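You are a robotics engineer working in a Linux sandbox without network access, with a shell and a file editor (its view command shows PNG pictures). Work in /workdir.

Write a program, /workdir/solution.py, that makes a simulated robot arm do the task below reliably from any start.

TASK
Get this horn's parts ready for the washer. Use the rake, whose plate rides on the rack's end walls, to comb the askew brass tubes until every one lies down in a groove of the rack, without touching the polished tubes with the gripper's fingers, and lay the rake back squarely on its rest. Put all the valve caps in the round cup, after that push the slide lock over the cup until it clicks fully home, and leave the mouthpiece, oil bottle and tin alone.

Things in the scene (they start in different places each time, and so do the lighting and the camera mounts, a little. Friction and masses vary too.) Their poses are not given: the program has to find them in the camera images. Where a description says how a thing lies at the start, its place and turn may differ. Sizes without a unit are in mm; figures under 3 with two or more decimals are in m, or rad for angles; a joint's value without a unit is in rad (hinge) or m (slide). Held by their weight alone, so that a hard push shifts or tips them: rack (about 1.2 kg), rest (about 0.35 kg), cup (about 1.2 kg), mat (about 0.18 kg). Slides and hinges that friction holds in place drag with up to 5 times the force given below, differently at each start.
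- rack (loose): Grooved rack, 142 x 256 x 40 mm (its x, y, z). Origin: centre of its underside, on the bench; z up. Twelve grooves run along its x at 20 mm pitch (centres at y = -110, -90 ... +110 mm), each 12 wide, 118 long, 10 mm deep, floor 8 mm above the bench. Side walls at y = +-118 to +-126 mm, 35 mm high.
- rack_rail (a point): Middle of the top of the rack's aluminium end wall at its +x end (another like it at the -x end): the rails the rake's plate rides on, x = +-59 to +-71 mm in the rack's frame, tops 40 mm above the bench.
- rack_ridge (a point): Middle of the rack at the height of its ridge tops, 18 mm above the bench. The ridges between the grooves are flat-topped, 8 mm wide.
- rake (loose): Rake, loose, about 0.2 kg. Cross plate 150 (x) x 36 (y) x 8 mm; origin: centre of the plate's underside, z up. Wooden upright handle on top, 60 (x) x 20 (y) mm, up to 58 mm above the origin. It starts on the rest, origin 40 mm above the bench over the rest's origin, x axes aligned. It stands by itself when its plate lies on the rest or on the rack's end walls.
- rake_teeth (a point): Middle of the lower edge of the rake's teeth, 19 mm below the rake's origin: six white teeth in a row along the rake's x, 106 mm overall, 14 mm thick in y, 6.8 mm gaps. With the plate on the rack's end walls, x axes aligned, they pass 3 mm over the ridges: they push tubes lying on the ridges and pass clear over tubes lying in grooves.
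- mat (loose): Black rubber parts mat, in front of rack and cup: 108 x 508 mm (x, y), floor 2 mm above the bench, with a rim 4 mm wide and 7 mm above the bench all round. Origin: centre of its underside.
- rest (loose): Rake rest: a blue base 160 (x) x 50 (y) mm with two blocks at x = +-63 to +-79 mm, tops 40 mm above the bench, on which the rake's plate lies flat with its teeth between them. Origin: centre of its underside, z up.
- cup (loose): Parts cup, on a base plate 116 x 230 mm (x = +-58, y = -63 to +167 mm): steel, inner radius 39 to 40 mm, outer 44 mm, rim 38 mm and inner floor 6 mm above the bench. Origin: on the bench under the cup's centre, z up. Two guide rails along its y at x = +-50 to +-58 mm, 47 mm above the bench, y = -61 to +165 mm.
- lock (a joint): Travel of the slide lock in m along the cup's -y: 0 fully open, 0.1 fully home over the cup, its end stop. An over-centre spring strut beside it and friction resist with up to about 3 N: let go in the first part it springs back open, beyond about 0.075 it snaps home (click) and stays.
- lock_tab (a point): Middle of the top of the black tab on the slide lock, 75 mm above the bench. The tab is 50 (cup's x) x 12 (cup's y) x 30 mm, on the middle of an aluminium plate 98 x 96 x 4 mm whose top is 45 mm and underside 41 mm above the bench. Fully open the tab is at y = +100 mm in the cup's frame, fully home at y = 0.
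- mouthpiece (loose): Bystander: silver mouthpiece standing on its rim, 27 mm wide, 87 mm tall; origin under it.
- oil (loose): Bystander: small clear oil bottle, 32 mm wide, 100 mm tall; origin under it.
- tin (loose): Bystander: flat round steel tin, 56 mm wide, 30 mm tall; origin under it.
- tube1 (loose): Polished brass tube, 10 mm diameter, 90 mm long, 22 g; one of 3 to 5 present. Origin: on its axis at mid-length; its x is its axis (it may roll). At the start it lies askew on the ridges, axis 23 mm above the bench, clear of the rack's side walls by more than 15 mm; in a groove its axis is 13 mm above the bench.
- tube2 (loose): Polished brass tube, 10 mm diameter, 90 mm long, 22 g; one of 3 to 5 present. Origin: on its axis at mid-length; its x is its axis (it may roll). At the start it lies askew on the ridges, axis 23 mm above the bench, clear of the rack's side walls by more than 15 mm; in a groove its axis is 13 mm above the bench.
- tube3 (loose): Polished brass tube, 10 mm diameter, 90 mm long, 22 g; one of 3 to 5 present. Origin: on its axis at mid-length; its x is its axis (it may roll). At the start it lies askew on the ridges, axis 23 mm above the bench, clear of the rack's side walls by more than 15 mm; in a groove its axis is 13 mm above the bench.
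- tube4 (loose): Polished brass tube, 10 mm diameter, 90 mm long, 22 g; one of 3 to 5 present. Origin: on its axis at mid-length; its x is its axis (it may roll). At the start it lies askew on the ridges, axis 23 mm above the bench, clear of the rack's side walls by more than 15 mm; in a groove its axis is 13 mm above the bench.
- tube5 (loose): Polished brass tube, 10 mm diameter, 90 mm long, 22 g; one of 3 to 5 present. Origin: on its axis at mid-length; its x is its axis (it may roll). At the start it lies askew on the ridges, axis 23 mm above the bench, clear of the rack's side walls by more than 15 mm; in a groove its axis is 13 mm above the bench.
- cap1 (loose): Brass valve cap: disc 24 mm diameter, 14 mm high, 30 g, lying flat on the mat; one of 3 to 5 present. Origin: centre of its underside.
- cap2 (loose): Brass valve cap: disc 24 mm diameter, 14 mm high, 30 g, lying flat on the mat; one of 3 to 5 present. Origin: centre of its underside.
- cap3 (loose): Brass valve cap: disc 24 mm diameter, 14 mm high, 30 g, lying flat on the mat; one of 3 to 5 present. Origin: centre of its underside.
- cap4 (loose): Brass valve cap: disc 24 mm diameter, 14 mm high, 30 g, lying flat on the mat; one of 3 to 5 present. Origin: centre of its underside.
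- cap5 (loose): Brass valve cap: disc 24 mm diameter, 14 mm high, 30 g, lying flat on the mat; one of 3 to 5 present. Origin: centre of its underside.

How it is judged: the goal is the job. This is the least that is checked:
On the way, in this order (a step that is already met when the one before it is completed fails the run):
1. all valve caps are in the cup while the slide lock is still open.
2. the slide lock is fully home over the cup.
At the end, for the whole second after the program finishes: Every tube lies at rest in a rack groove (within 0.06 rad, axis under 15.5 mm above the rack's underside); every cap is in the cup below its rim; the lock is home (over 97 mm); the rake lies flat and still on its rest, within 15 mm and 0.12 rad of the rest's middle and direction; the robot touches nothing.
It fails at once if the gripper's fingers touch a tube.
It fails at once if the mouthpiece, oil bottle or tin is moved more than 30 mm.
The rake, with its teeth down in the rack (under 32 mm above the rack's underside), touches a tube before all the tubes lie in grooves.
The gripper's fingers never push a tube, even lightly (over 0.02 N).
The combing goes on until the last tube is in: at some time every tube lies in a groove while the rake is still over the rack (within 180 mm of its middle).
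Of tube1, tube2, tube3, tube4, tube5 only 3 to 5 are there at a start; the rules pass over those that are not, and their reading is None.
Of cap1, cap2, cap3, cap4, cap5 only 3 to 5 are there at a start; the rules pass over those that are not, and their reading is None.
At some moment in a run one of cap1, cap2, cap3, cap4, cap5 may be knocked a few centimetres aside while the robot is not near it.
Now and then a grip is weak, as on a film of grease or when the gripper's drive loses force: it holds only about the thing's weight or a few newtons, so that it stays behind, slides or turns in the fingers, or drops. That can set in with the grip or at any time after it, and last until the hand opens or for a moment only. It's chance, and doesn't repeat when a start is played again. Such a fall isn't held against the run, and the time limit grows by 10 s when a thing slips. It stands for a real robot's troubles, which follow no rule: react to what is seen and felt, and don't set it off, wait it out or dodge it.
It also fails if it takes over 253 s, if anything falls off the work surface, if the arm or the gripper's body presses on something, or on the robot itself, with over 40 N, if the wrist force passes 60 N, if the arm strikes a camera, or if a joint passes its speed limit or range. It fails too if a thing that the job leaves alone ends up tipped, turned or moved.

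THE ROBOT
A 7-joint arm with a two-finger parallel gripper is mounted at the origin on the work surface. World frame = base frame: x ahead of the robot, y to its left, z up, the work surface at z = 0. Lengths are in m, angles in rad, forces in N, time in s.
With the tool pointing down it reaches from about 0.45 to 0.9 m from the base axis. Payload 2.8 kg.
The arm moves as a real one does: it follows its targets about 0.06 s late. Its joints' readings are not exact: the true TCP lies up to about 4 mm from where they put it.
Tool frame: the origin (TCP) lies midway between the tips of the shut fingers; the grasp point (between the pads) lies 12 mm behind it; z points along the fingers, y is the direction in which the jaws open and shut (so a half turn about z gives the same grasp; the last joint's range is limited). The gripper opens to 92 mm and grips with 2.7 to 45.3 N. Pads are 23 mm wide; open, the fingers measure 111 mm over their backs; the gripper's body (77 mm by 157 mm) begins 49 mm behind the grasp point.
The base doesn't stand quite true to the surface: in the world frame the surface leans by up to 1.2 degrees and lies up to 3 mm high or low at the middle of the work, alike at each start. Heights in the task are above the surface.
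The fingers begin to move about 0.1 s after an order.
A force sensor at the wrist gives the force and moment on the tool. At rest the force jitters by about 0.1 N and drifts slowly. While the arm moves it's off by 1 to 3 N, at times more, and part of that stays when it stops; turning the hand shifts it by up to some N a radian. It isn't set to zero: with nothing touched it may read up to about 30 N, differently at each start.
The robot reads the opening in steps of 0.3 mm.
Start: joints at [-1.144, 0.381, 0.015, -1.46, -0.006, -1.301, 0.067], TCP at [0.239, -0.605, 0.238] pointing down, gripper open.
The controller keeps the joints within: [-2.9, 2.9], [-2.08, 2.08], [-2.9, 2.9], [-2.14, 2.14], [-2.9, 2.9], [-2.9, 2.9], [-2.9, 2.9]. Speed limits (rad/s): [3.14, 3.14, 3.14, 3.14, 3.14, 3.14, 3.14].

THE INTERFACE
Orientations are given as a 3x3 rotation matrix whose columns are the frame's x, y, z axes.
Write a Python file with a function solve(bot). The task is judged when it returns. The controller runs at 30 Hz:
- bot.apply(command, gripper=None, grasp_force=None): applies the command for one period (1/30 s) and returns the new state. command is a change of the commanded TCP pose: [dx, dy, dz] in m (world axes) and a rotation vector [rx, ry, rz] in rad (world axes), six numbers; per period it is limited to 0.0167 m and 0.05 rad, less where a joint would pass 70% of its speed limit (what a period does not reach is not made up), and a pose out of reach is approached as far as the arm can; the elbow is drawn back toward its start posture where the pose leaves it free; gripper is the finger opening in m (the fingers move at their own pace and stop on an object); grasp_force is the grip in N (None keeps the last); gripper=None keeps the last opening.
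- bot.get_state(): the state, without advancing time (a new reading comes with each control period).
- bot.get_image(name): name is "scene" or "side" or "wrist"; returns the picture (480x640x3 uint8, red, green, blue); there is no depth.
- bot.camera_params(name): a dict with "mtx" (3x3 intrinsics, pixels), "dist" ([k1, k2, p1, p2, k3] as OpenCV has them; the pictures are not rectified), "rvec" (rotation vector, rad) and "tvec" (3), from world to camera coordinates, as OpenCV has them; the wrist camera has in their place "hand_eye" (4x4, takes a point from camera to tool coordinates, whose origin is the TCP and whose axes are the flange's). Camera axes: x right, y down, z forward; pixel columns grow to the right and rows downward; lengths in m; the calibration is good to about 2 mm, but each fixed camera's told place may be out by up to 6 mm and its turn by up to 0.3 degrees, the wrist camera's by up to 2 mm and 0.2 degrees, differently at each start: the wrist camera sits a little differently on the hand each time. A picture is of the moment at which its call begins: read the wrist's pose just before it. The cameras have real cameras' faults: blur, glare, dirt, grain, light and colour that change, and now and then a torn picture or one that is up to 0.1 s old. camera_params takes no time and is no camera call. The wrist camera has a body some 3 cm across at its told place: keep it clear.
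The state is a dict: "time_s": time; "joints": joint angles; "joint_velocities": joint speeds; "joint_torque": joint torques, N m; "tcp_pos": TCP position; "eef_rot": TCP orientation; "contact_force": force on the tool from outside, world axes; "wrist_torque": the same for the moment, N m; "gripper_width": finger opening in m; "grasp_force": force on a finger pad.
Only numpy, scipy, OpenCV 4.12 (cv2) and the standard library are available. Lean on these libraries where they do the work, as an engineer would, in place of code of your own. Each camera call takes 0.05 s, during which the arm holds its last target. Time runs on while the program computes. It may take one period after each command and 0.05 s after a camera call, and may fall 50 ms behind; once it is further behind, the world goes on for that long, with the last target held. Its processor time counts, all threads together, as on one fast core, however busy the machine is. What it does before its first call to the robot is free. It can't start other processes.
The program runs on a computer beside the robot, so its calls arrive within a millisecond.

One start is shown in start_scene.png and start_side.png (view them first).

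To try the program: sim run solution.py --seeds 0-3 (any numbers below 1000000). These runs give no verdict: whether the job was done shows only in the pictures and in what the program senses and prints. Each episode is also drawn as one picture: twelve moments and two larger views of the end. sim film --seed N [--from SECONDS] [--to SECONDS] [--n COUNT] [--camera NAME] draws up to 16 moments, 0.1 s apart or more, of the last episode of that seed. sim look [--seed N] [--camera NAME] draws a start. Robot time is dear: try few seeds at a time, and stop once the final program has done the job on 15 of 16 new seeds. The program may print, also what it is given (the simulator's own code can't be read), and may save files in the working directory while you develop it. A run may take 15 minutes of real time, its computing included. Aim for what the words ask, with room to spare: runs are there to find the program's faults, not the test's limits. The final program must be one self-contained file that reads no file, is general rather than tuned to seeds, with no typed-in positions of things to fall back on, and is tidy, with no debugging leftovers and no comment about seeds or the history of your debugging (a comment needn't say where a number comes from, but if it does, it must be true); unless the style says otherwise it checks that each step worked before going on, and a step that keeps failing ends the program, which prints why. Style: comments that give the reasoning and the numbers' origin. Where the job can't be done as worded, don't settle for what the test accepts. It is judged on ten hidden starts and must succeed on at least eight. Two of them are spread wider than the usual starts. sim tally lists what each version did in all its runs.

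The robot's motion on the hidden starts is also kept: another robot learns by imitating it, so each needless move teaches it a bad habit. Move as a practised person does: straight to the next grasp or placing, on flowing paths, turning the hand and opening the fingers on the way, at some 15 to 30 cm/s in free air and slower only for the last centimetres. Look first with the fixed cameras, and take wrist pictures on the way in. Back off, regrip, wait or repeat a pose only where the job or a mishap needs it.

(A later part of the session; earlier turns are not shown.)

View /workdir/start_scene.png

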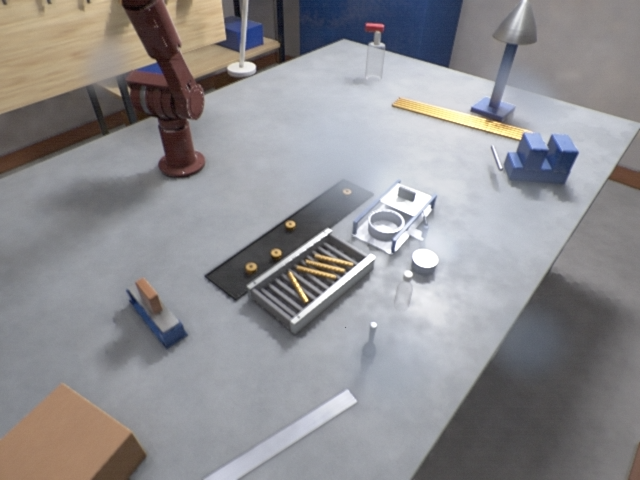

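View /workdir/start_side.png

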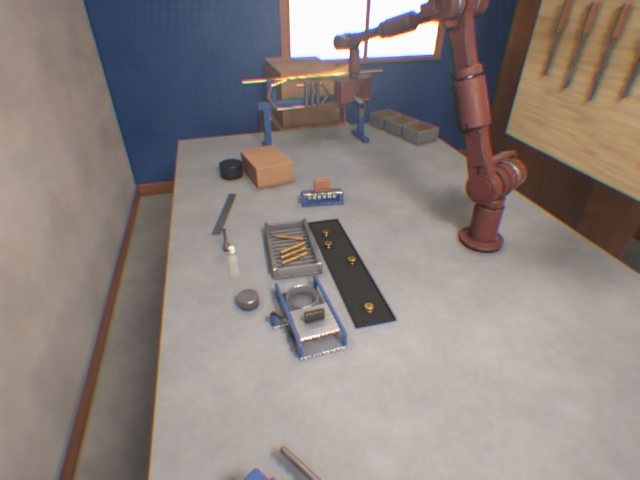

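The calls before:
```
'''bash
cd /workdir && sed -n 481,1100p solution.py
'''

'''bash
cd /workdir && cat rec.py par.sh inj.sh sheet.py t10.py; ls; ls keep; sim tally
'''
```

```text
            return View(image, lens, self.cameras[name])
        return View(image, lens, self.hand @ FLIP @ lens["hand_eye"], [(self.hand, hand_boxes(self.width))])

    def step(self):
        """One control period."""
        self.strokes = [(change, left[1:]) for change, left in self.strokes if len(left) > 1]
        target = self.goal - sum(change * left[0] for change, left in self.strokes)
        self.targets = self.targets[1:] + [target]
        # Joint friction leaves the hand about 2 mm short; a slow integrator takes that out.
        # It rests along axes that haven't been slow and steady, where lag swamps the error,
        # and where something is in the way. The arm runs two periods late.
        pace = np.diff(self.targets, axis=0) / DT
        steady = (abs(pace).max(0) < 0.1) & (np.ptp(pace, axis=0) < 0.035)
        steady[self.pressing] = False
        load = self.wrench()[:3] - self.idle
        if np.linalg.norm(load) < 8:
            self.idle = self.idle + 0.02 * load  # follows the sensor's drift
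        elif not self.pressing:
            steady[:] = False
            if np.linalg.norm(load) > 35:
                raise Failure("the hand has run into something")
        self.trim += 0.12 * steady * np.clip(self.targets[-3] - self.pose, -0.003, 0.003)
        old, self.sent = BENCH @ frame(*self.sent), target + self.trim
        new = BENCH @ frame(*self.sent)
        turn = Rotation.from_matrix(new[:3, :3] @ old[:3, :3].T).as_rotvec()
        self.read(self.bot.apply(np.r_[new[:3, 3] - old[:3, 3], turn], self.opening, self.grip))

    def wait(self, seconds):
        for _ in range(round(seconds / DT)):
            self.step()

    def start(self, goal, speed=0.28):
        """Begin a stroke to the frame `goal`; it speeds up and slows down over 0.45 s at most."""
        change = pose_of(goal) - self.goal
        cruise = max(np.linalg.norm(change[:3]) / speed, np.linalg.norm(change[3:]) / 0.9)
        ramp = np.clip(np.sqrt(cruise * speed / 0.7), 0.13, min(0.45, 0.13 + 1.2 * speed))
        total = max(cruise, ramp) + ramp
        t = np.linspace(0, total, round(total / DT) * 2 + 1)[1::2]
        pace = np.sin(np.pi / 2 * np.minimum(np.minimum(t, total - t) / ramp, 1)) ** 2
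        self.strokes.append((change, 1 - np.r_[0, np.cumsum(pace)] / pace.sum()))
        self.goal = self.goal + change

    def remaining(self):
        return max([len(left) - 1 for _, left in self.strokes], default=0) * DT

    def run(self, lead=0., stop=None):
        """Go on until the strokes have `lead` seconds left. True if `stop()` cut them short."""
        while self.remaining() > lead + 1e-6:
            self.step()
            if stop and stop():
                self.goal, self.strokes = self.targets[-1].copy(), []
                return True
        return False

    def move(self, goal, speed=0.28, lead=0., stop=None):
        self.start(goal, speed)
        return self.run(lead, stop)

    def settle(self, tolerance):
        """Before a tight fit: give any sideways sway up to half a second to die down."""
        for _ in range(15):
            if np.linalg.norm((self.goal - self.pose)[:2]) < tolerance:
                break
            self.step()

    def above(self, z):
        """The present goal at another height."""
        return frame(*self.goal[:2], z, *self.goal[3:])

    def glide_in(self, goal, drop, stop=None):
        """Swing over to `goal` and curve into a descent by `drop`, to take a picture there.

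        The sideways motion is over by then, so a picture that is 0.1 s old errs only in
        height, to which the fits are least sensitive. True if `stop()` cut it short."""
        if self.move(goal, lead=0.27, stop=stop):
            return True
        self.start(self.above(self.goal[2] - drop), drop / 0.35)
        return self.run(0.12, stop)

    def lower(self, goal, speed, limit):
        """Move down to `goal` unless the hand meets `limit` newtons first; True if it did."""
        free = self.wrench(4)
        met = self.move(goal, speed, stop=lambda: (self.wrench() - free)[2] > limit)
        if met:
            self.goal[2] = self.pose[2]  # lets go of the push that has built up
        return met

    def close(self, grip):
        """Shut the fingers until they stop. They start 0.1 s late."""
        self.opening, self.grip = 0., grip
        self.wait(0.17)
        for _ in range(30):
            before = self.width
            self.step()
            if before - self.width < 0.5 * MM:
                break

    def open(self, width):
        self.opening = width
        for _ in range(30):
            self.step()
            if self.width > width - 2 * MM:
                break


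def lean(place):
    """Pitch for the hand at `place`. The elbow runs out of bend with the wrist nearer than
    0.46 m to the base axis, so there the hand, about 0.3 m long, reaches inward instead."""
    return np.clip((0.465 - np.hypot(*place[:2])) / 0.3, 0, 0.35)


# ---------------------------------------------------------------- the job

RAIL_TOP = 40 * MM     # of both the rack and the rest
RAKE_GRIP = 18 * MM    # fingertips over the rake's origin: deep, but 10 mm off its plate
RAKE_CARRY = 100 * MM  # the plate clears the tallest bystander
COMB_START = 107.5 * MM  # the 14 mm teeth go in midway between a side wall and the nearest tubes
COMB_END = 105.5 * MM    # they stop 5.5 mm from the wall: no tube can be left in front of them
CAP_CARRY = 80 * MM    # a held cap clears the cup's rails, and the fingers the lock's tab
CAP_OPENING = 46 * MM  # 11 mm to spare on each side of a cap
CAP_RING = 23.5 * MM   # five caps on this ring in the cup are 3.5 mm from the wall and each other
# The cup slides on the bench under as little as 2.7 N (measured), less than the lock takes.
# Bearing down on the lock with this force about triples the cup's hold.
LOCK_PRESS = 22.


def choose_way(tubes, seated=(), jammed=0):
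    """The better way (+1 or -1 along the rack's y) to comb askew `tubes`, and the grooves to spare.

    A pushed tube swings about its leading end and drops into one of the next free grooves.
    The first is squared up by the far wall if need be; a later one that runs out of grooves
    would be trapped there on top of another. One that has `jammed` one way comes free the other."""
    free = np.array([g for g in GROOVES if all(abs(y - g) > 10 * MM for y in seated)])
    half = 45 * MM * abs(np.sin(tubes[:, 1]))
    options = []
    for way in (-1, 1):
        y = way * tubes[:, 0]
        fronts = np.sort(y + half)[::-1]
        spare = min([np.sum(way * free > front + 3 * MM) - k for k, front in enumerate(fronts) if k], default=4)
        useful = np.any(way * free > y.max() - 6 * MM)
        teeth_fit = (y - half).min() > -COMB_START + 12 * MM
        options.append((useful, way != jammed, teeth_fit, min(spare, 4), -way))  # a tie ends nearer the rest
    *_, spare, back = max(options)
    return -back, spare


def full_pass(way):
    return -way * COMB_START, way * COMB_END


class Job:
    def __init__(self, bot):
        self.arm = arm = Arm(bot)
        views = [arm.look(name) for name in arm.cameras]
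        self.mat, self.cup, self.rest, self.rack, errors = survey(views)
        for name, error in zip(arm.cameras, errors):
            arm.cameras[name] = error @ arm.cameras[name]
        self.caps = self.caps_by_mat(views, 0.52)
        if not self.caps:
            raise Failure("the fixed cameras show no caps on the mat")

        # The scene camera looks more steeply into the rack than the side camera.
        tubes = find_tubes(views[0], self.rack, 23 * MM)
        way, spare = choose_way(tubes) if len(tubes) else (-1, 0)
        # With few grooves to spare either way, a short pass first brings the tubes at the
        # near end inward, which leaves three empty grooves there for the pass back.
        self.passes = [full_pass(way)] if spare >= 3 else [(-COMB_START, -35 * MM), full_pass(-1)]

        self.rake = self.rest @ frame(z=RAIL_TOP)  # where it was last seen lying
        self.gripped = self.first_seen = self.held = None  # its frame in the hand's
        self.unloaded = None  # the wrench just before it was set down
        print('DBG', *[pose_of(T)[[0, 1, 3]] * 1e3 for T in (self.mat, self.cup, self.rest, self.rack)], tubes[:, 0] * 1e3, np.ravel(self.passes) * 1e3, len(self.caps))

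    def refit(self, name, shape, view, guess, reach):
        """A thing's frame by the wrist camera; a poor picture is taken again."""
        for _ in range(3):
            T, score = fit(shape, [view], guess, reach)
            print('DBG', name, pose_of(inv(guess) @ T)[:4] * 1e3, '%.2f' % score, 't=%.1f' % self.arm.bot.get_state()['time_s'])
            if score > 0.25:
                return T
            self.arm.run()
            in_hand = view.screens[1:]
            view, reach = self.arm.look(), np.multiply(reach, 1.5)
            view.screens += in_hand
        raise Failure(f"the wrist camera can't make out the {name}")

    # ------------------------------------------------------------ the rake

    def do_tubes(self):
        for mishaps in range(7):
            try:
                if mishaps:
                    self.retake_rake()
                else:
                    self.take_rake()
                self.comb()
                if mishaps:
                    self.check_rest()
                self.return_rake()
                return
            except Slipped as why:
                print(f"Picking the rake up again: {why}.")
        raise Failure("the rake keeps slipping")

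    def rake_lost(self):
        return self.arm.width < 15 * MM  # the handle is 20 mm thick

    def hand_for(self, rake):
        return rake @ inv(self.held)

    def over_rake(self, z):
        return self.rake @ frame(z=z) @ frame(pitch=lean(self.rake[:3, 3]))

    def take_rake(self):
        arm = self.arm
        arm.opening = 56 * MM
        arm.glide_in(self.over_rake(110 * MM), 25 * MM)
        view = arm.look()
        rest = on_bench(self.refit("rake", RAKE_ON_REST, view, self.rest, (0.018, 0.018, 0.004, 0.1)))
        # The fixed cameras misplace everything about alike, so the correction holds for all.
        shift = frame(*(rest - self.rest)[:3, 3])
        self.mat, self.rack, self.cup = shift @ self.mat, shift @ self.rack, shift @ self.cup
        self.caps = [moved(shift, cap) for cap in self.caps]
        arm.cameras = {name: shift @ camera for name, camera in arm.cameras.items()}
        self.rest, self.rake = rest, rest @ frame(z=RAIL_TOP)
        self.grip_rake()

    def retake_rake(self):
        """Find the rake, which has stayed behind or fallen near the hand, and grip it."""
        arm = self.arm
        arm.open(80 * MM)
        arm.move(arm.above(0.17))
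        for _ in range(3):
            view = arm.look()
            rays = find_handle(view, np.r_[arm.pose[:2], 0.05])
            if rays is None:
                arm.move(frame(-0.03, 0, 0.04) @ frame(*arm.goal))  # back off for a wider view
                continue
            ray, eye = rays.mean(0), view.camera[:3, 3]
            handle = eye + ray * (0.05 - eye[2]) / ray[2]
            x, y, _ = moved(inv(arm.hand), handle)
            if -0.015 < x < 0.08 and abs(y) < 0.045:  # straight below, and clear of the fingers
                rake, score = find_rake(view, rays, self.rake)
                print('DBG refound', pose_of(rake) * 1e3, score)
                if score > 0.3:
                    break
            arm.move(frame(*handle[:2], 0.17, arm.goal[3], lean(handle - [0.03, 0, 0])) @ frame(x=-0.03))
        else:
            raise Failure("the rake is nowhere to be seen")
        x, y, z, yaw, pitch, roll = pose_of(rake)
        if abs(roll) > 0.6:
            self.stand_rake_up(rake)
            raise Slipped("it is back on its rest")
        if max(abs(pitch), abs(roll)) < 0.1:  # within the fit's error of lying flat
            rake = frame(x, y, RAIL_TOP if abs(z - RAIL_TOP) < 6 * MM else z, yaw)
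        self.rake = rake
        arm.opening = 56 * MM
        arm.move(self.over_rake(85 * MM), lead=0.1)
        self.grip_rake()

    def check_rest(self):
        """After a mishap, see with the fixed cameras whether the empty rest has been knocked."""
        views = [self.arm.look(name) for name in self.arm.cameras]
        rest, score = fit(REST, views, self.rest, (0.03, 0.03, 0, 0.3), 2.5 * MM)
        x, y, _, yaw, _, _ = pose_of(inv(self.rest) @ rest)
        print('DBG rest', pose_of(inv(self.rest) @ rest)[:4] * 1e3, score)
        if score > 0.25 and (np.hypot(x, y) > 5 * MM or abs(yaw) > 0.05):  # more than their own error
            self.rest = rest

    def stand_rake_up(self, rake):
        """Take a toppled rake by its handle's ends, and tilt the hand to stand it on its rest.

        The hand leans toward the handle's top to pick it up, so that it needn't tilt as far
        afterward, and its camera then ends up on the upper side."""
        arm = self.arm
        print("The rake has toppled; standing it on its rest.")
        self.check_rest()
        x, y, z = moved(rake, (0, 0, 38 * MM))
        grasp = frame(x, y, max(z - 5 * MM, 9 * MM), np.arctan2(rake[1, 2], rake[0, 2]), 0.45)
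        arm.move(grasp @ frame(z=0.09), lead=0.1)
        arm.lower(grasp, 0.07, 6)
        arm.close(45)
        if not 55 * MM < arm.width < 65 * MM:
            raise Slipped("the fingers didn't shut on the handle's ends")
        self.held = inv(arm.hand) @ rake
        self.held[1, 3] = 0  # the fingers centre it
        rest = min(self.rest, self.rest @ frame(yaw=np.pi),
                   key=lambda T: abs(pose_of(self.hand_for(T))[3] - arm.goal[3]))  # either way round
        arm.move(arm.above(0.14), lead=0.15)
        arm.move(self.hand_for(rest @ frame(z=RAKE_CARRY)), 0.2)
        self.set_rake_down(rest)
        arm.open(85 * MM)
        arm.move(frame(z=0.05) @ frame(*arm.goal), lead=0.1)
        arm.move(self.rest @ frame(z=0.17, pitch=lean(self.rest[:3, 3])))
        self.rake = self.rest @ frame(z=RAIL_TOP)

    def grip_rake(self):
        """Shut the hand on the handle of the rake at self.rake."""
        arm = self.arm
        if arm.lower(self.over_rake(RAKE_GRIP), 0.13, 7):
            raise Slipped("the fingers met something on the way down")
        arm.close(40)
        if self.rake_lost() or arm.width > 25 * MM:
            raise Slipped("the fingers didn't shut on the handle")
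        x, _, z, _, pitch, _ = pose_of(inv(arm.hand) @ self.rake)
        self.gripped = frame(x, 0, z, 0, pitch)  # the flat pads centre and square it
        # Height and pitch are better known from the grip than from a picture. What the
        # camera makes of them now is the mark against which any slip will show.
        rake, _ = fit(RAKE, [arm.look()], arm.hand @ self.gripped, (0.006, 0.003, 0.006, 0, 0.03), 1.5 * MM)
        self.first_seen = inv(arm.hand) @ rake
        x, y = (inv(self.gripped) @ self.first_seen)[:2, 3]
< truncated lines 312-355 >
... take a picture there."""
        if self.arm.glide_in(self.hand_for(T @ frame(z=RAKE_CARRY)), 18 * MM, self.rake_lost):
            raise Slipped("it fell")
        return self.arm.look()

    def set_rake_down(self, T):
        """Lower the rake over T until it touches. True if that is at the rails' height."""
        arm = self.arm

        def descend(z, speed, lead, limit):
            self.unloaded = arm.wrench(8)
            return arm.move(self.hand_for(T @ frame(z=RAIL_TOP + z * MM)), speed, lead,
                            lambda: (arm.wrench(1) - self.unloaded)[2] > limit or self.rake_lost())

        # The teeth reach the rack's walls from 19 mm up, so any correction ends before that.
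        if not descend(22, 0.12, 0.07, 6):
            arm.settle(2 * MM)
            if not descend(5, 0.06, 0.13, 3):
                descend(-8, 0.022, 0, 3)
        arm.goal[2] = arm.pose[2] + 0.5 * MM  # lets go of most of the push that has built up
        if self.rake_lost():
            raise Slipped("it fell")
        rake = arm.hand @ self.held
        on_rails = rake[2, 3] < RAIL_TOP + 3.5 * MM  # teeth that stand on a tube hold it 7 mm high
        self.rake = on_bench(rake) @ frame(z=RAIL_TOP if on_rails else rake[2, 3])
        print('DBG down', pose_of(inv(T) @ arm.hand @ self.held) * 1e3)
        return on_rails

    def sweep(self, distance):
        """Slide the rake along the rails, pressing lightly. True if it got all the way."""
        arm = self.arm
        along = self.rack[:3, 1] * np.sign(distance)
        level = arm.goal[2]

        def jammed():
            # Aim at 2.5 N down; the arm gives about 3 N a millimetre. The bounds keep a
            # false reading or a slipping grip from taking the hand far off the level.
            press = (arm.wrench() - self.unloaded)[2]
            arm.goal[2] = np.clip(arm.goal[2] + np.clip(press - 2.5, -3, 5) * 0.04 * MM,
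                                  level - 3 * MM, level + 3 * MM)
            # The moment tells the drag with less error than the force does; the plate is
            # about 0.19 m below the sensor. Combing takes about 1 N, shoving the rack over 3 N.
            drag = (arm.wrench(6) - self.unloaded)[3:] @ np.cross([0, 0, 1], along) / 0.19
            self.dbg.append(np.r_[drag, -(arm.wrench(6) - self.unloaded)[:3] @ along, press, (arm.pose[2] - level) * 1e3])
            return drag > 2.3 or self.rake_lost()

        self.dbg = []
        arm.pressing = [2]
        # Slowly, because a tube that is struck rolls past the free grooves.
        stuck = arm.move(frame(*along * abs(distance)) @ frame(*arm.goal), 0.055, stop=jammed)
        arm.pressing = []
        print('DBG sweep', stuck, np.min(self.dbg, 0), np.mean(self.dbg, 0), np.max(self.dbg, 0), pose_of(inv(self.rack) @ arm.hand @ self.held) * 1e3)
        if stuck:
            arm.move(frame(*-along * 3 * MM) @ arm.hand, 0.05)
        return not stuck

    def comb(self):
        """Make the passes in self.passes, and more until all tubes are in grooves."""
        arm = self.arm
        self.lift_rake()
        for _ in range(8):
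            if not self.passes:
                return
            start, end = self.passes[0]
            way = np.sign(end - start)
            view = self.carry_rake(self.rack @ frame(y=start))
            loose = self.rake_is_loose(view)
            self.rack = on_bench(self.refit("rack", RACK, view, self.rack, (0.012, 0.014, 0.003, 0.04)))
            on_rails = self.set_rake_down(self.rack @ frame(y=start))
            if loose:
                raise Slipped("it is loose in the fingers")
            # Teeth that have landed on a tube by the wall roll it out a little, to make room.
            clear = self.sweep(end - start if on_rails else way * 20 * MM)
            front = (inv(self.rack) @ arm.hand @ self.held)[1, 3] + way * 12 * MM
            view = self.lift_rake()
            if on_rails:
                self.passes = self.passes[1:] or self.passes_left(view, way, clear, front)
        raise Failure("some tubes won't go into the grooves")

    def passes_left(self, view, way, clear, front):
        """Look at the rack after a pass, and plan another if a tube isn't in a groove.

        The rake hides the rack's end, but it is its own gauge: if it went `clear` to the wall
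        without shoving the rack, every tube passed under its teeth. If not, one is in `front`."""
        rack = self.refit("rack", RACK, view, self.rack, (0.008, 0.012 if clear else 0.03, 0.008, 0.04))
        shoved = abs((inv(self.rack) @ rack)[1, 3]) > 3.5 * MM
        self.rack = on_bench(rack)
        tubes = find_tubes(view, rack, 15 * MM)
        print('DBG tubes', tubes.T.ravel() * 1e3)
        seated = (abs(tubes[:, 1]) < 0.07) & (abs(tubes[:, :1] - GROOVES).min(1) < 5 * MM)
        askew = tubes[~seated]
        if shoved or not clear:
            askew = np.vstack([askew, (front, 0)])
        if not len(askew):
            return []
        print("A tube isn't in its groove yet; combing again.")
        return [full_pass(choose_way(askew, tubes[seated, 0], jammed=way)[0])]

    def return_rake(self):
        arm = self.arm
        self.rake_is_loose(self.carry_rake(self.rest))  # if it is, it is put down as it now hangs
        flat = self.set_rake_down(self.rest)
        arm.open(CAP_OPENING)
        arm.move(arm.above(arm.goal[2] + 62 * MM), lead=0.15)  # until the fingers clear the handle
        rake, score = fit(RAKE, [arm.look()], self.rest @ frame(z=RAIL_TOP), (0.014, 0.014, 0.008, 0.1))
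        x, y, _, yaw, _, _ = pose_of(inv(self.rest) @ rake)
        print('DBG placed', pose_of(inv(self.rest) @ rake) * 1e3, score)
        if not flat or score < 0.25 or np.hypot(x, y) > 8 * MM or abs(yaw) > 0.06:
            raise Slipped("it doesn't lie squarely on its rest")

    # ------------------------------------------------------------ the caps

    def floor_under(self, points):
        """Height of what a cap would lie on at each point."""
        return MM * np.select([within(self.rack, points, -59, 59, -118, 118),
                               within(self.cup, points, -49, 49, 52, 148),
                               within(self.cup, points, -58, 58, -63, 167),
                               within(self.mat, points, -54, 54, -254, 254)], [18, 45, 5, 2], 0)

    def in_cup(self, points):
        return np.linalg.norm(moved(inv(self.cup), points)[..., :2], axis=-1) < 48 * MM

    def caps_by_mat(self, views, least):
        """Caps on and around the mat in the fixed cameras' pictures. One that both cameras
        see scores over 0.6; the pictures are too coarse to tell caps from tubes in the rack."""
        points = moved(self.mat, grid(span(-130, 100), span(-310, 310), 10 * MM))
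        like = np.mean([brass(view.plan(points)[0]) for view in views], 0)
        like *= ~(within(self.rack, points, -71, 71, -128, 128) | within(self.cup, points, -50, 50, -63, 63)
                  | within(self.rest, points, -130, 100, -130, 90))
        return spots(like, points, least)

    def caps_near(self, view, place, reach):
        """Caps outside the cup within `reach` mm of a place, in a wrist picture."""
        points = grid(span(-reach, reach), span(-reach, reach)) + [*place[:2], 0]
        points[..., 2] = self.floor_under(points) + 9 * MM
        view.screens += [(self.rack, RACK.boxes), (self.cup, CUP.boxes)]
        # An opening with a 16 mm disc takes out the tubes.
        like = cv2.morphologyEx(cv2.blur(np.float32(cap_colour(view, points, self.mat)), (3, 3)), cv2.MORPH_OPEN,
                                cv2.getStructuringElement(cv2.MORPH_ELLIPSE, (9, 9)))
        like *= ~self.in_cup(points) & ~within(self.rest, points, -85, 85, -30, 30)
        found = spots(like, points, 0.3)
        return [cap for cap in found if not within(self.rest, cap, -110, 110, -80, 80)]

    def count_in_cup(self, view):
        points = moved(self.cup, grid(span(-40, 40), span(-40, 40), 19 * MM))
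        return len(spots(brass(view.plan(points)[0]) * self.in_cup(points), points, 0.25))

    def grasp_for(self, cap, others):
        """The hand's frame on a cap lying at `cap`, turned as little as keeps it clear of things."""
        w = CAP_OPENING / MM / 2
        tips = [(x, s * y, 0) for x in (-13, 0, 13) for y in (w - 8, w, w + 11) for s in SIDES]
        body = [(x, y, 61) for x in (-40, 0, 40) for y in range(-80, 81, 20)]
        things = [(self.rack, RACK.boxes), (self.rest, RAKE_ON_REST.boxes),
                  (self.cup, CUP.boxes + [box(-36, 36, -36, 36, 0, 38)])]
        things += [(frame(*other), [box(-12, 12, -12, 12, -9, 7)]) for other in others]

        def clashes(T):
            points = moved(T, np.array(tips + body) * MM)
            return sum(np.sum(within(F, points, *b[:, :2].T.ravel() / MM) & (points[:, 2] < F[2, 3] + b[1, 2]))
                       for F, boxes in things for b in boxes)

        # The fingertips stay 7 mm above what the cap lies on: over the mat's rim, or over
        # the tubes if the cap has fallen into the rack.
        grasps = [frame(*cap[:2], cap[2] + 7 * MM, pose_of(self.cup)[3] + turn, lean(cap) * np.cos(turn))
                  for turn in (0, 0.4, -0.4, 0.8, -0.8, 1.2, -1.2, np.pi / 2)]
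        return min(grasps, key=clashes) if clashes(grasps[0]) else grasps[0]

    def cap_lost(self):
        return self.arm.width < 10 * MM

    def pick_cap(self, guess):
        """Grip the cap at `guess`, or the nearest one if it has been knocked. False if there is none."""
        arm = self.arm
        floor = float(self.floor_under(guess))
        arm.opening = CAP_OPENING
        arm.glide_in(frame(*guess[:2], CAP_CARRY + max(floor - 2 * MM, 0), pose_of(self.cup)[3], lean(guess)), 20 * MM)
        view = arm.look()
        found = self.caps_near(view, guess, 90)
        # A spot's colour may be a reflection; a cap's round top confirms it and places it exactly.
        tops = [fit(CAP, [view], frame(*spot[:2], spot[2] - 9 * MM), (0.007, 0.007), 1.5 * MM)
                for spot in sorted(found, key=lambda spot: np.linalg.norm(spot - guess))[:3]]
        print('DBG cap', [((T[:3, 3] - guess)[:2] * 1e3, round(s, 2)) for T, s in tops], '%.2f' % lean(guess))
        caps = [T[:3, 3] for T, score in tops if score > 0.3]
        if not caps:  # one that lies on its side shows no round top
            caps = [spot - [0, 0, 9 * MM] for spot in found if np.linalg.norm(spot - guess) < 20 * MM]
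        if not caps:
            return False
        cap = caps[0]
        # If that is one still on the list, the one looked for has gone elsewhere.
        self.caps = [guess if np.linalg.norm((c - cap)[:2]) < min(18 * MM, np.linalg.norm((guess - cap)[:2])) else c
                     for c in self.caps]
        grasp = self.grasp_for(cap, [spot for spot in found if np.linalg.norm((spot - cap)[:2]) > 15 * MM])
        # A long correction is made up high and must be over before the fingers are down.
        far = np.linalg.norm((grasp[:3, 3] - arm.goal[:3])[:2]) > 15 * MM or abs(pose_of(grasp)[3] - arm.goal[3]) > 0.1
        arm.move(frame(z=45 * MM if far else 18 * MM) @ grasp, 0.16, lead=0.15)
        met = arm.lower(grasp, 0.075, 6)
        arm.close(20)
        print('DBG grip', met, '%.1f' % (arm.width * 1e3), pose_of(inv(grasp) @ arm.hand) * 1e3)
        return True

    def place_cap(self, angle):
        """Carry the held cap to its place on the ring in the cup. False if it slips on the way."""
        arm = self.arm
        slot = frame(CAP_RING * np.cos(angle), CAP_RING * np.sin(angle), 0, 0, arm.goal[4])  # keeps it level
        if (arm.move(arm.above(max(CAP_CARRY, arm.goal[2] + 30 * MM)), lead=0.22, stop=self.cap_lost)
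                or arm.glide_in(self.cup @ frame(z=CAP_CARRY) @ slot, 15 * MM, self.cap_lost)):
            return False
        self.cup = on_bench(self.refit("cup", CUP, arm.look(), self.cup, (0.012, 0.012, 0.004, 0.04)))
        # Fingers and five caps don't fit in the cup together, so the fingertips stop 4 mm
        # above the rim, with the cap's underside already inside it.
        arm.grip = 5  # a hard grip would flick it aside as it lets go
        met = arm.lower(self.cup @ frame(z=42 * MM + 12 * MM * slot[0, 2]) @ slot, 0.1, 5)
        arm.settle(2 * MM)
        print('DBG release', met, '%.1f' % (arm.width * 1e3), pose_of(inv(self.cup @ slot) @ arm.hand) * 1e3)
        arm.open(31 * MM)
        return True

    def do_caps(self):
        arm = self.arm
        total, placed = len(self.caps), 0
        self.caps.sort(key=lambda cap: np.linalg.norm(cap - self.rest[:3, 3]))
        for _ in range(total + 8):
            guess = self.caps.pop(0)
            # Evenly round the ring, leaving the gap toward the open lock.
            angle = np.pi / 2 + (placed + 0.5) * 2 * np.pi / max(total, placed + 1)
            if not self.pick_cap(guess):
                print("No cap where one was expected.")
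            elif self.place_cap(angle):
                placed += 1
            else:
                print("A cap slipped from the fingers.")
                arm.opening = CAP_OPENING
                arm.move(arm.above(0.11))
                arm.wait(0.2)  # lets it come to rest
                self.caps = [cap for cap in self.caps_near(arm.look(), arm.pose, 150)
                             if all(np.linalg.norm((cap - c)[:2]) > 18 * MM for c in self.caps)][:1] + self.caps
            if self.caps:
                arm.move(arm.above(max(arm.goal[2], CAP_CARRY)), lead=0.25)
            else:
                arm.opening = 0.  # ready for the lock, and out of the camera's way
                arm.move(arm.above(max(arm.goal[2], 92 * MM)), lead=0.1)
                self.caps = self.caps_left(total, placed)
                if not self.caps:
                    return
        raise Failure("a cap keeps escaping the fingers")

    def caps_left(self, total, placed):
        """Check that no cap is left outside the cup; the places of any that are."""
        arm = self.arm
        view = arm.look()
        counted = self.count_in_cup(view)
        print('DBG counted', counted, 'of', total, placed)
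        left = self.caps_near(view, self.cup[:3, 3], 110)  # in case one bounced out
        # With a cap unaccounted for, one camera's word will do: the arm may hide it from the other.
        least = 0.52 if max(counted, placed) >= total else 0.35
        left = left or self.caps_by_mat([arm.look(name) for name in arm.cameras], least)
        if left or max(counted, placed) >= total:
            return left
        for T in (self.mat @ frame(y=-0.12), self.mat @ frame(y=0.12), self.rack, self.cup @ frame(x=-0.06)):
            arm.move(T @ frame(z=0.16, pitch=lean(T[:3, 3])))
            view = arm.look()
            left = self.caps_near(view, T[:3, 3], 170)
            if left:
                return left
        if self.count_in_cup(view) < total:
            raise Failure("a cap has gone missing")
```

```text

import pickle as _pk
class Rec:
    def __init__(s,bot): s.b=bot;s.log=[];s.im=[];s.cp={n:bot.camera_params(n) for n in('scene','side','wrist')}
    def apply(s,*a):
        r=s.b.apply(*a);s.log.append((a,r));return r
    def get_state(s): s.last=s.b.get_state();return s.last
    def camera_params(s,n): return s.cp[n]
    def get_image(s,n):
        im=s.b.get_image(n);s.im.append((n,s.last,im));return im
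_solve=solve
def solve(bot):
    np.set_printoptions(precision=1,suppress=True,linewidth=230)
    r=Rec(bot)
    try:_solve(r)
    finally:
        k='%d'%int(abs(r.cp['scene']['tvec'][0])*1e7);print('key',k)
        _pk.dump(dict(log=r.log,im=r.im,cp=r.cp),open('/workdir/r/%s.pkl'%k,'wb'))
cat solution.py ${REC:-rec.py} > dev.py; mkdir -p o
for s in "$@"; do echo $s; done | xargs -P 4 -I{} sh -c "sim run dev.py --seeds {} 2>&1 | sed 's/DBG //' > o/{}.txt"
for s in "$@"; do cat o/$s.txt; done
# seed faults skip
(cat solution.py rec.py; echo "FAULTS=$2;SKIP='$3'"; cat inj.py) > dev_$1.py; sim run dev_$1.py --seeds $1 2>&1 | sed 's/DBG //; s/array//g; s/(forces smoothed.*limit)//' > o/$1.txt
from t1 import *
import re
o=[]
for sd in sys.argv[1:]:
    k=re.search(r'key (\d+)',open('o/%s.txt'%sd).read())[1]
    D=pickle.load(open('r/%s.pkl'%k,'rb'));I=D['im'];S=[i for i,x in enumerate(I) if x[0]=='scene'][-1]
    mat,cup,rest,rack,err=survey([wv(D,0),wv(D,1)])
    def pl(v): 
        v.camera=err[0]@v.camera
        return np.ascontiguousarray(sample(v.image,v.project(moved(rack,grid(span(-260,260)[::1]*1.0,span(-340,340),.015)))).transpose(1,0,2)[::-1,::-1,::-1])
    def crop(i,c,h=260,w=340):
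        u,v=c;return I[i][2][v-h//2:v+h//2,u-w//2:u+w//2,::-1]
    sv=wv(D,S);sv.camera=err[0]@sv.camera
    r=sample(sv.image,sv.project(moved(rack,grid(np.arange(-130,130)*.0009,np.arange(-170,170)*.0009,.015)))).transpose(1,0,2)[::-1,::-1,::-1]
    P=[i for i,x in enumerate(I) if x[0]=='wrist' and x[1]['gripper_width']>.04 and x[1]['tcp_pos'][2]>.095 and x[1]['time_s']>8][:1] or [2]
    row=np.hstack([r,crop(P[0],(340,235),w=160),crop(S-1,(360,235),w=260),crop(len(I)-1,(320,235),w=400),cv2.resize(I[S][2][120:420,120:520,::-1],(346,260))]).copy();cv2.putText(row,sd,(3,25),0,.9,(0,255,0),2);o.append(row)
tile(o,2 if len(o)>8 else 1)
from t1 import *
o=[]
D=pickle.load(open('keep/b8.pkl','rb'))
for i in range(5,len(D['im'])):
    v=wv(D,i);ol=find_handle(v,v.hand[:3,3]*[1,1,.2]);T,s=find_rake(v,ol,frame(.44,-.35,.04,-.28));print(pose_of(T)*1e3,s)
    im=draw(v,[(WHOLE_RAKE,T)],2)
    for u in v.project(v.camera[:3,3]+ol): cv2.circle(im,tuple((u*2).astype(int)),1,(0,255,0),-1)
    o.append(im[100:800,200:1100])
tile(o,2)
d
dev.py
dev_11.py
dev_2.py
dev_5.py
dev_8.py
dev_9.py
e1.py
f
fr.py
go.sh
inj.py
inj.sh
keep
lg.py
m.png
m0.png
m1.png
m2.png
o
p1.py
p2.py
par.sh
pics
probe.py
probe0.py
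r
rec.py
scan.py
sheet.py
show.py
solution.py
start_scene.png
start_side.png
t1.py
t10.py
t2.py
t3.py
t4.py
t5.py
t6.py
t7.py
t8.py
t9.py
v.py
3721520.pkl
3777115.pkl
4133705.pkl
4241398.pkl
b8.pkl
versions 1-4: 23 runs
version 5, dev.py: 1 runs, on seeds 3; peak wrist force 6 N, highest fall 18 mm, largest shift of a thing to be left alone 0 mm
version 6, dev.py: 1 runs, on seeds 3; peak wrist force 23 N, highest fall 17 mm, largest shift of a thing to be left alone 0 mm
version 7, dev.py: 4 runs, on seeds 0-2,4; peak wrist force 25 N, highest fall 17 mm, largest shift of a thing to be left alone 0 mm
version 8, dev.py: 8 runs, on seeds 5-12; peak wrist force 23 N, highest fall 20 mm, largest shift of a thing to be left alone 1 mm
version 9, dev_5.py: 1 runs, on seeds 5; peak wrist force 4 N, highest fall 4 mm, largest shift of a thing to be left alone 0 mm
version 10, dev_8.py: 1 runs, on seeds 8; peak wrist force 4 N, highest fall 21 mm, largest shift of a thing to be left alone 0 mm
version 11, dev_11.py: 1 runs, on seeds 11; peak wrist force 5 N, highest fall 24 mm, largest shift of a thing to be left alone 0 mm
version 12, dev_9.py: 1 runs, on seeds 9; peak wrist force 52 N, highest fall 12 mm, largest shift of a thing to be left alone 1 mm
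version 13, dev_8.py: 1 runs, on seeds 8; peak wrist force 3 N, highest fall 22 mm, largest shift of a thing to be left alone 0 mm
version 14, dev_5.py: 1 runs, on seeds 5; peak wrist force 6 N, highest fall 2 mm, largest shift of a thing to be left alone 0 mm
version 15, dev_9.py: 1 runs, on seeds 9; peak wrist force 4 N, highest fall 3 mm, largest shift of a thing to be left alone 0 mm
version 16, dev_2.py: 1 runs, on seeds 2; peak wrist force 8 N, highest fall 13 mm, largest shift of a thing to be left alone 0 mm
The program as it stands hasn't run.
```

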